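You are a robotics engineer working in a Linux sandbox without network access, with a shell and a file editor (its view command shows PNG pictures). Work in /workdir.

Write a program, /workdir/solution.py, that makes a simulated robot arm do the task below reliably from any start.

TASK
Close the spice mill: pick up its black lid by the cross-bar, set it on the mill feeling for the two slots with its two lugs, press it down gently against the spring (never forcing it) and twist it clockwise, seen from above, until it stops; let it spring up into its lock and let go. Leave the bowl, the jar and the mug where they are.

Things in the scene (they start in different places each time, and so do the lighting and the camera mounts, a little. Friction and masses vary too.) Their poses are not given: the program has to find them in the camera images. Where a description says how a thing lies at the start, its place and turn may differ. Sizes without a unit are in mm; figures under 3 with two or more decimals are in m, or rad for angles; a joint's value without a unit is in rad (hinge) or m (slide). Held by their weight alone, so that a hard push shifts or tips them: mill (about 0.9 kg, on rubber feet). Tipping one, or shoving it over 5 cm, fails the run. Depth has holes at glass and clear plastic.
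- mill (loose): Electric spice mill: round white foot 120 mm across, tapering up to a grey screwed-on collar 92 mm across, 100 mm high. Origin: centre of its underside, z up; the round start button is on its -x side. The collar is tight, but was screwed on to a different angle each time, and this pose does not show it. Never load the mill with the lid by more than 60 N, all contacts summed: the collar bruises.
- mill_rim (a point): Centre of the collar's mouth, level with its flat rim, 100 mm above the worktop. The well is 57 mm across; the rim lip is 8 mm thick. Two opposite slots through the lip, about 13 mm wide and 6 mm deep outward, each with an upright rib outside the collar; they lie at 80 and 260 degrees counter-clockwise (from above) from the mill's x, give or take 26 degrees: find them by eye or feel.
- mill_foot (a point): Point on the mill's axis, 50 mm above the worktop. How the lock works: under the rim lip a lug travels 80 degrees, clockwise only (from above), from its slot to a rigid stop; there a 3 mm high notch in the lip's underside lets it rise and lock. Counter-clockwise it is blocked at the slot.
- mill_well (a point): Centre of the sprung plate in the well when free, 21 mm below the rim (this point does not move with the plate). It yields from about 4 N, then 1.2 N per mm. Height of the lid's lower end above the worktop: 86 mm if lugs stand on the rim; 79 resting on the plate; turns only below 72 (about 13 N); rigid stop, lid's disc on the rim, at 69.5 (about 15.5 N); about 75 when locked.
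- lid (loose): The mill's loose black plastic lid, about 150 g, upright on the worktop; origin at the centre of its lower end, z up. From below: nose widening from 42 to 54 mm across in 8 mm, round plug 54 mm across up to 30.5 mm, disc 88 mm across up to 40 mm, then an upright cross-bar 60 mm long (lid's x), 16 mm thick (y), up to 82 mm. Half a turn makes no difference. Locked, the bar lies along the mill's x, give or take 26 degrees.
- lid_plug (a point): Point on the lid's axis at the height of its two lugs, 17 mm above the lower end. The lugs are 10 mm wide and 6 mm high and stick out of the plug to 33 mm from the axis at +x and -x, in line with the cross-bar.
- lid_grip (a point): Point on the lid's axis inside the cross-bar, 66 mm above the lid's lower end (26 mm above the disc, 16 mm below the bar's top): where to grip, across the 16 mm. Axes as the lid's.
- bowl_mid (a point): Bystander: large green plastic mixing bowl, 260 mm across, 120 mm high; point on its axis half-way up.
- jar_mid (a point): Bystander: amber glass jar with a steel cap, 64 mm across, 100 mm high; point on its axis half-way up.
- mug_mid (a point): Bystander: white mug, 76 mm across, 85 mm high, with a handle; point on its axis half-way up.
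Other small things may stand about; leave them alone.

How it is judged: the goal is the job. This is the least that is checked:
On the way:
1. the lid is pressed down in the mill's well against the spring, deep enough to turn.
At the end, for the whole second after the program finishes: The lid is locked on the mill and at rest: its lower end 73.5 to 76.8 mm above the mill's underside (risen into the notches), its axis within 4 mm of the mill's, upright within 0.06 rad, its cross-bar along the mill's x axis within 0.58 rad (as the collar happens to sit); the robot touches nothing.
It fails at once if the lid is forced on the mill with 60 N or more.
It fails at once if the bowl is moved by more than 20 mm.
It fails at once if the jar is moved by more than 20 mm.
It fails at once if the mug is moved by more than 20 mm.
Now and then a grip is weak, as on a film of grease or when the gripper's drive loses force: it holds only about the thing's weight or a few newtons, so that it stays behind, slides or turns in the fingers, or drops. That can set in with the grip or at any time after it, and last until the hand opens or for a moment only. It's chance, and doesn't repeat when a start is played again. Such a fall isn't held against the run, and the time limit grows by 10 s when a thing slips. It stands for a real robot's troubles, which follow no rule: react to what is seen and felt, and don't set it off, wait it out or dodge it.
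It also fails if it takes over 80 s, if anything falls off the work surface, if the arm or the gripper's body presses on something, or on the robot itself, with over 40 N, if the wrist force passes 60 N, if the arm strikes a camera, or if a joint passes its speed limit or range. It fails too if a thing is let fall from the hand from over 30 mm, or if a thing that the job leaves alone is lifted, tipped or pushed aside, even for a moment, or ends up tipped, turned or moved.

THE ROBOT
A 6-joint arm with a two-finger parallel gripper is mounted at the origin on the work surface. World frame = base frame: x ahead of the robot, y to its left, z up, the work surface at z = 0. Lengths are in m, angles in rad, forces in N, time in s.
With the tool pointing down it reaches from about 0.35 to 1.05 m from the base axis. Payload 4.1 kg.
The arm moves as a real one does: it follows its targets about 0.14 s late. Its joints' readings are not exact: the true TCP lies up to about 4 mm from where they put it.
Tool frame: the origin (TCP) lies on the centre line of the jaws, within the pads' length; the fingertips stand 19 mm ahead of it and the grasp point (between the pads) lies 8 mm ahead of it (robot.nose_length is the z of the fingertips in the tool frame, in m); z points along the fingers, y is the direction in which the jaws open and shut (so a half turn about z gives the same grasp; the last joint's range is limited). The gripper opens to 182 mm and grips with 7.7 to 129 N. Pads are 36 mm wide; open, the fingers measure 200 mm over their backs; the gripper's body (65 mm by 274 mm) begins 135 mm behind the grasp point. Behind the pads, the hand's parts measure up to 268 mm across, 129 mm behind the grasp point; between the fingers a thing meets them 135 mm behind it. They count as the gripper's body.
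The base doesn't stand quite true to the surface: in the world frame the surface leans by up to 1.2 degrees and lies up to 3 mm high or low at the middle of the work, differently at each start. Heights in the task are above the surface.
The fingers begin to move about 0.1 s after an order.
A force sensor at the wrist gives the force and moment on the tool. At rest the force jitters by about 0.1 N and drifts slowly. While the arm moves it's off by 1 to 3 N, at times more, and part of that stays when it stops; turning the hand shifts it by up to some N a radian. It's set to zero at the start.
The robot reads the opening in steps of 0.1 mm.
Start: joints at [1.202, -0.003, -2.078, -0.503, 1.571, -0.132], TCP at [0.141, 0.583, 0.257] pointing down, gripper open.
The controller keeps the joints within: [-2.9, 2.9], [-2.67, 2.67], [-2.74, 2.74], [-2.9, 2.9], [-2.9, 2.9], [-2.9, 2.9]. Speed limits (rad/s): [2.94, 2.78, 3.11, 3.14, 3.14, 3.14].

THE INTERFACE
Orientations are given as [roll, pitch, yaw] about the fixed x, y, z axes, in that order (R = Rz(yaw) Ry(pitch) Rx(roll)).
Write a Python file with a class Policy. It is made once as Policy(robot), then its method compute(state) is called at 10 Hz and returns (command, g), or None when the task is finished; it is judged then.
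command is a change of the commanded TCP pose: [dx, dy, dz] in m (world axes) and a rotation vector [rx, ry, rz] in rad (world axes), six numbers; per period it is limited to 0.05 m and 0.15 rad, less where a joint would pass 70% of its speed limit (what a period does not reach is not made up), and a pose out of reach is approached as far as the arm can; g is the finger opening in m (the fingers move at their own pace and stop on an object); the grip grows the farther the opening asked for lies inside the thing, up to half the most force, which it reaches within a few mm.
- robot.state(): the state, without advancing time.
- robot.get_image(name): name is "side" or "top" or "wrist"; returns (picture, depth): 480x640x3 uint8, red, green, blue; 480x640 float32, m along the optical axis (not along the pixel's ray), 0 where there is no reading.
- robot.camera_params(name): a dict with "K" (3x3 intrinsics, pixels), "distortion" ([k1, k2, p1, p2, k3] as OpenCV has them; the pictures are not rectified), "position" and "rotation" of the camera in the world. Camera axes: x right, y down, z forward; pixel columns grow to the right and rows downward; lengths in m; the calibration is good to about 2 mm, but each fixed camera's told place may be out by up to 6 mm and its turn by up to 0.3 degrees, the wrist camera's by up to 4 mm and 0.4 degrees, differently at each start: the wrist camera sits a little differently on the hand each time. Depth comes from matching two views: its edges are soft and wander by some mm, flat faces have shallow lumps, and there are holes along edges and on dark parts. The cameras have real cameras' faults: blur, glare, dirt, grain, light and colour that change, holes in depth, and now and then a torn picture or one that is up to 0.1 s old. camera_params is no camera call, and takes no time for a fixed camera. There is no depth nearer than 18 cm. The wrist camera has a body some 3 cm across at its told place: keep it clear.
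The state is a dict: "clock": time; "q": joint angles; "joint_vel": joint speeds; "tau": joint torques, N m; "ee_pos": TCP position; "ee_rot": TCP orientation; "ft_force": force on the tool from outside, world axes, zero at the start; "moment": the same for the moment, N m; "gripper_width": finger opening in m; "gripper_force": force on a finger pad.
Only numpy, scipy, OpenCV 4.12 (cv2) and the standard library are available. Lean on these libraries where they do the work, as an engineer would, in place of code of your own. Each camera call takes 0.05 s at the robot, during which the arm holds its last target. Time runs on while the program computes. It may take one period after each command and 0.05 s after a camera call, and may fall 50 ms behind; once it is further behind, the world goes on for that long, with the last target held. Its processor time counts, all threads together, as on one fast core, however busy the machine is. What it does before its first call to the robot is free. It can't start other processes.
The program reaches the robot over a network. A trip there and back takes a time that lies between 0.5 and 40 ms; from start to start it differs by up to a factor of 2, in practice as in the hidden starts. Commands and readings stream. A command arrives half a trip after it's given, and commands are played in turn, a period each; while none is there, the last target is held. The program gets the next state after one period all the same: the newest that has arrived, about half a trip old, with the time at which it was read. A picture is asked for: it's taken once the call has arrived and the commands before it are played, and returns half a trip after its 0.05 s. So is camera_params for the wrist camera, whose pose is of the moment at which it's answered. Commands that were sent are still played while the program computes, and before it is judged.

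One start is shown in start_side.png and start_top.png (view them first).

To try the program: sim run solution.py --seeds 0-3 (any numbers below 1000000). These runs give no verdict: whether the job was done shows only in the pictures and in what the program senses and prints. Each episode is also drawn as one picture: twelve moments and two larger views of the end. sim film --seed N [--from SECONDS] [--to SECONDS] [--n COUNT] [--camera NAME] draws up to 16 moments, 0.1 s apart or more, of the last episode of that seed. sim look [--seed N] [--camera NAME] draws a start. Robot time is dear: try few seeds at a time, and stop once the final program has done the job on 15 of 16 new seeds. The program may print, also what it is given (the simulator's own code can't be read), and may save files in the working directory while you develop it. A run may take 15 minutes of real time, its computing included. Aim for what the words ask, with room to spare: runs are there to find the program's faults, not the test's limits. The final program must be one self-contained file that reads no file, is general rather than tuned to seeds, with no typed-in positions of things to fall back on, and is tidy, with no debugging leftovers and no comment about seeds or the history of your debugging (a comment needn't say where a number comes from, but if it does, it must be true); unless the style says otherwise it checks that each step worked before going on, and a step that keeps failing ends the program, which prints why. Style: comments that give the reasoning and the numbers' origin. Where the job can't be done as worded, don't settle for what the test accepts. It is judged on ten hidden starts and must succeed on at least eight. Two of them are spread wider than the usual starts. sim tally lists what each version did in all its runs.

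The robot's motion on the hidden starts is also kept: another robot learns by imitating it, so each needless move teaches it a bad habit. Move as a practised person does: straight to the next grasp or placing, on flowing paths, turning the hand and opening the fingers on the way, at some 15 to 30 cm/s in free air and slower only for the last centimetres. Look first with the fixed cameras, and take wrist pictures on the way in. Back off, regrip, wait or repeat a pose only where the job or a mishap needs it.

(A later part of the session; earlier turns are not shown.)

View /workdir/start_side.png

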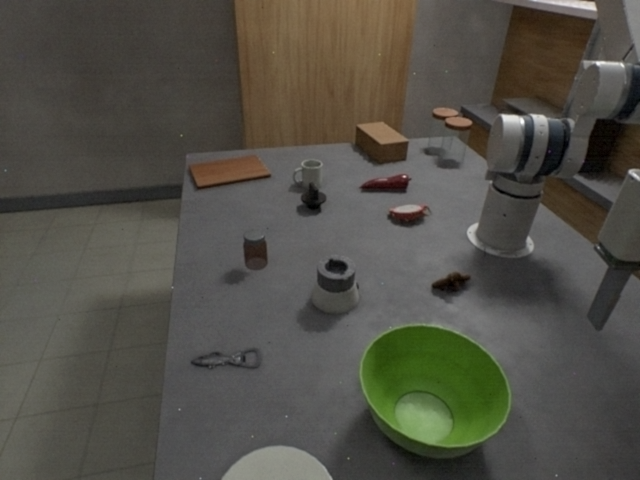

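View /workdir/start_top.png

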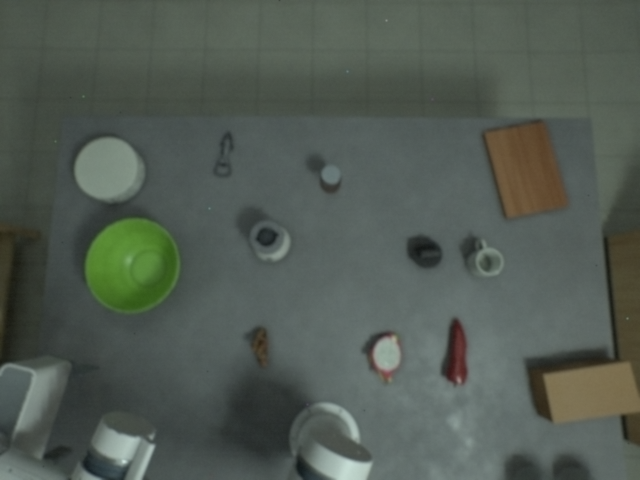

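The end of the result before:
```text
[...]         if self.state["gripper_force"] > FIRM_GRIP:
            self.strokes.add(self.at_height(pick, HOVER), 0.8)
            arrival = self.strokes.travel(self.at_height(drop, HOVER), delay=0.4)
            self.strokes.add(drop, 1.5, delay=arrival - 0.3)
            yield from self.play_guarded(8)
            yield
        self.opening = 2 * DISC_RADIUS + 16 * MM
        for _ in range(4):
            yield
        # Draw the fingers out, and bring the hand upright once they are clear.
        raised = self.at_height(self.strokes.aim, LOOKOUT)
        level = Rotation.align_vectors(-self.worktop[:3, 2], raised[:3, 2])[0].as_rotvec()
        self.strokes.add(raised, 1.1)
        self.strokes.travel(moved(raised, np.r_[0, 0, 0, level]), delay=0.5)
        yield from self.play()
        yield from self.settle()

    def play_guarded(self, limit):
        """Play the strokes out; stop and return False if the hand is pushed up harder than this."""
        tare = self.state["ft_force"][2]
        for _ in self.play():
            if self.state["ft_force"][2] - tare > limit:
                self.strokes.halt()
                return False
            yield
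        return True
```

```bash
cd /workdir && sim run solution.py --seeds 208-215 2>&1 | tail -60
```

```text
seed 208: ran (16.18 s, 0.16 s of it while the program computed)
  peaks (forces smoothed over 0.04 s; joint_speed as a share of its limit): {'wrist_N': 15.16, 'joint_speed': 0.48}
  printed:
    Locked: the lid is seen 75.4 mm up, turned by 80 degrees; its rise was felt.
seed 209: ran (16.89 s, 0.17 s of it while the program computed)
  peaks (forces smoothed over 0.04 s; joint_speed as a share of its limit): {'wrist_N': 14.73, 'joint_speed': 0.33}
  printed:
    Locked: the lid is seen 75.2 mm up, turned by 78 degrees; its rise was felt.
seed 210: ran (16.49 s, 0.17 s of it while the program computed)
  peaks (forces smoothed over 0.04 s; joint_speed as a share of its limit): {'wrist_N': 15.02, 'joint_speed': 0.34}
  printed:
    Locked: the lid is seen 75.0 mm up, turned by 81 degrees; its rise was felt.
seed 211: ran (19.52 s, 0.15 s of it while the program computed)
  peaks (forces smoothed over 0.04 s; joint_speed as a share of its limit): {'wrist_N': 15.01, 'joint_speed': 0.33}
  printed:
    Locked: the lid is seen 75.6 mm up, turned by 80 degrees; its rise was felt.
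seed 212: ran (17.74 s, 0.17 s of it while the program computed)
  peaks (forces smoothed over 0.04 s; joint_speed as a share of its limit): {'wrist_N': 16.01, 'joint_speed': 0.33}
  printed:
    Locked: the lid is seen 75.5 mm up, turned by 81 degrees; its rise was felt.
seed 213: ran (17.03 s, 0.15 s of it while the program computed)
  peaks (forces smoothed over 0.04 s; joint_speed as a share of its limit): {'wrist_N': 15.02, 'joint_speed': 0.33}
  printed:
    Locked: the lid is seen 75.4 mm up, turned by 79 degrees; its rise was felt.
seed 214: ran (14.83 s, 0.16 s of it while the program computed)
  peaks (forces smoothed over 0.04 s; joint_speed as a share of its limit): {'wrist_N': 16.04, 'joint_speed': 0.33}
  printed:
    Locked: the lid is seen 75.1 mm up, turned by 79 degrees; its rise was felt.
seed 215: ran (16.02 s, 0.16 s of it while the program computed)
  peaks (forces smoothed over 0.04 s; joint_speed as a share of its limit): {'wrist_N': 13.86, 'joint_speed': 0.33}
  printed:
    Locked: the lid is seen 74.7 mm up, turned by 80 degrees; its rise was felt.
seed 208 drawn, picture: /workdir/pics/film_69_208.png
seed 209 drawn, picture: /workdir/pics/film_69_209.png
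seed 210 drawn, picture: /workdir/pics/film_69_210.png
seed 211 drawn, picture: /workdir/pics/film_69_211.png
seed 212 drawn, picture: /workdir/pics/film_69_212.png
seed 213 drawn, picture: /workdir/pics/film_69_213.png
seed 214 drawn, picture: /workdir/pics/film_69_214.png
seed 215 drawn, picture: /workdir/pics/film_69_215.png
8 run
```

```bash
cd /workdir && python3 -c "
import cv2,glob,numpy as np
ims=[]
for s in range(200,216):
    f=glob.glob(f'pics/film_*_{s}.png')[-1]
    im=cv2.imread(f); 
    if s==200: print(im.shape)
    ims.append(im)
H=ims[0].shape[0]
c=[cv2.resize(i[int(H*0.6):],None,fx=0.42,fy=0.42,interpolation=cv2.INTER_AREA) for i in ims]
cv2.imwrite('m.png',np.vstack([np.hstack(c[i:i+4]) for i in range(0,16,4)]))
"; sim tally | tail -30
```

View /workdir/m.png

View /workdir/pics/film_69_211.png

```text
(1125, 1200, 3)
versions 1-10: 24 runs
version 11, trial.py: 1 runs, on seeds 10; peak wrist force 33 N, highest fall 0 mm, largest shift of a thing to be left alone 0 mm
version 12, trial.py: 1 runs, on seeds 11; peak wrist force 38 N, highest fall 17 mm, largest shift of a thing to be left alone 0 mm
version 13, trial.py: 1 runs, on seeds 11; peak wrist force 49 N, highest fall 16 mm, largest shift of a thing to be left alone 0 mm
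version 14, trial.py: 4 runs, on seeds 12-15; peak wrist force 26 N, highest fall 0 mm, largest shift of a thing to be left alone 0 mm
version 15, trial.py: 1 runs, on seeds 11; peak wrist force 25 N, highest fall 16 mm, largest shift of a thing to be left alone 0 mm
version 16, trial.py: 1 runs, on seeds 16; peak wrist force 32 N, highest fall 0 mm, largest shift of a thing to be left alone 0 mm
version 17, trial.py: 1 runs, on seeds 16; peak wrist force 30 N, highest fall 0 mm, largest shift of a thing to be left alone 0 mm
version 18, solution.py: 16 runs, on seeds 100-115; peak wrist force 61 N, highest fall 0 mm, largest shift of a thing to be left alone 0 mm
version 19, trial.py: 1 runs, on seeds 109; peak wrist force 24 N, highest fall 0 mm, largest shift of a thing to be left alone 0 mm
version 20, trial.py: 1 runs, on seeds 111; peak wrist force 22 N, highest fall 0 mm, largest shift of a thing to be left alone 0 mm
version 21, trial.py: 1 runs, on seeds 109; peak wrist force 27 N, highest fall 0 mm, largest shift of a thing to be left alone 0 mm
version 22, solution.py as it stands: 16 runs, on seeds 200-215; peak wrist force 22 N, highest fall 0 mm, largest shift of a thing to be left alone 0 mm
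```

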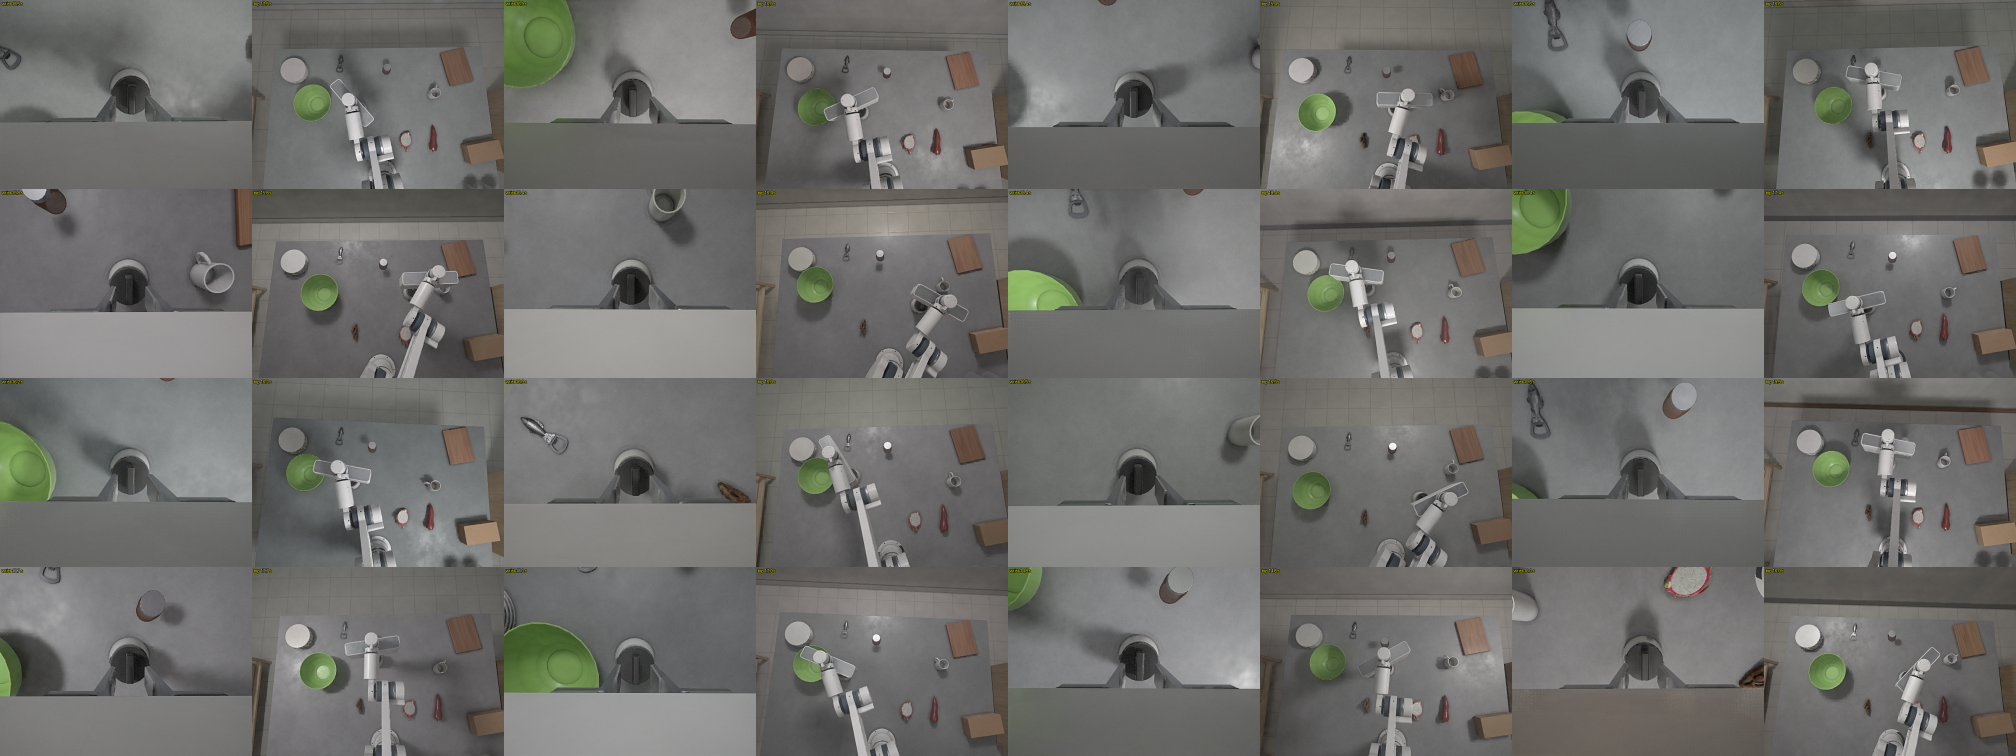

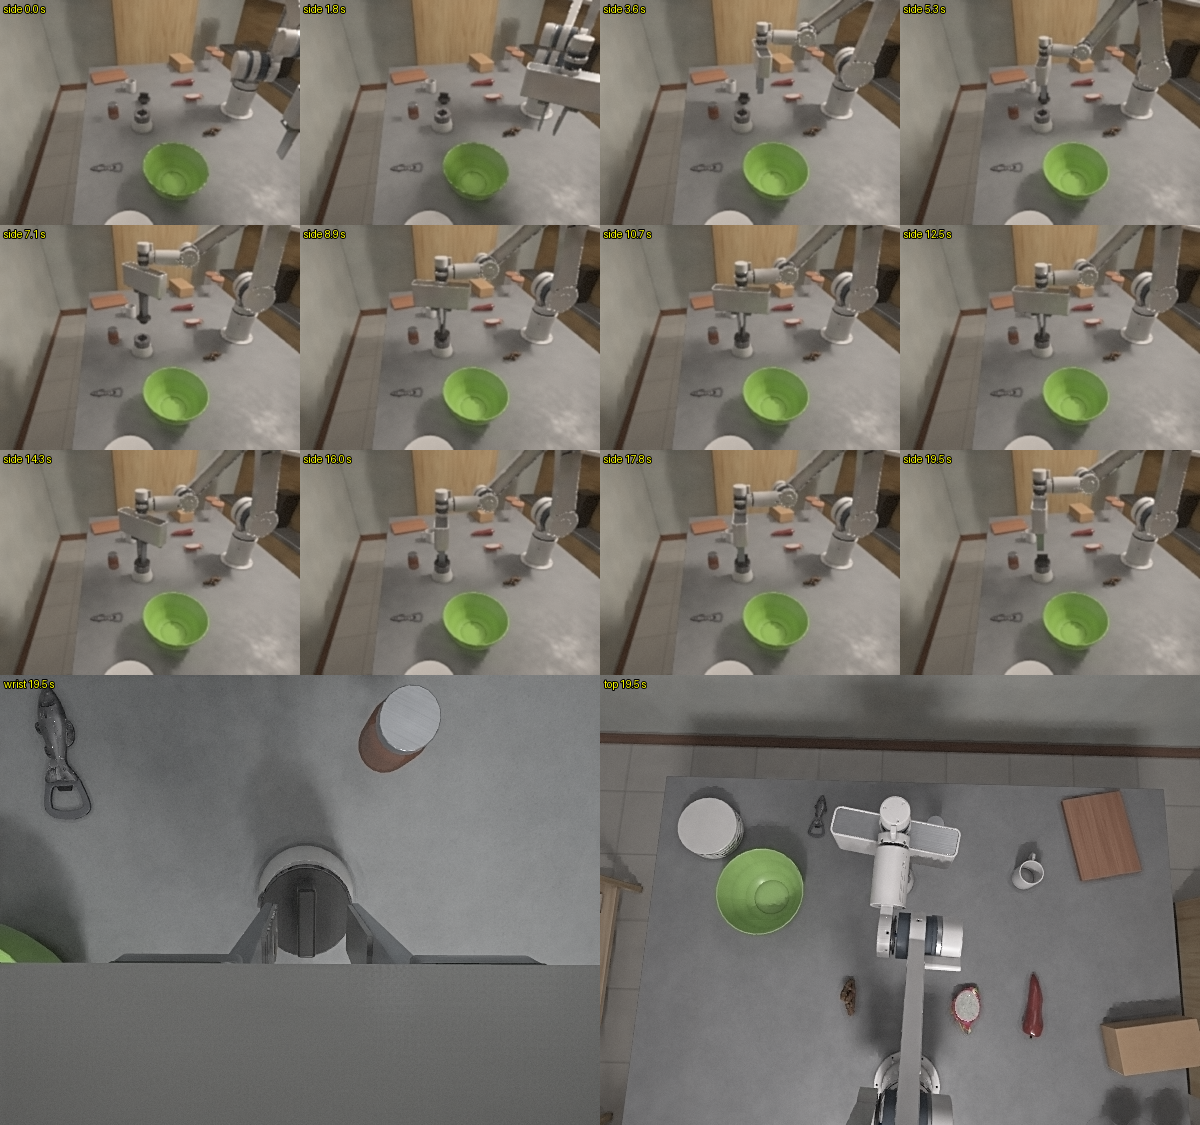

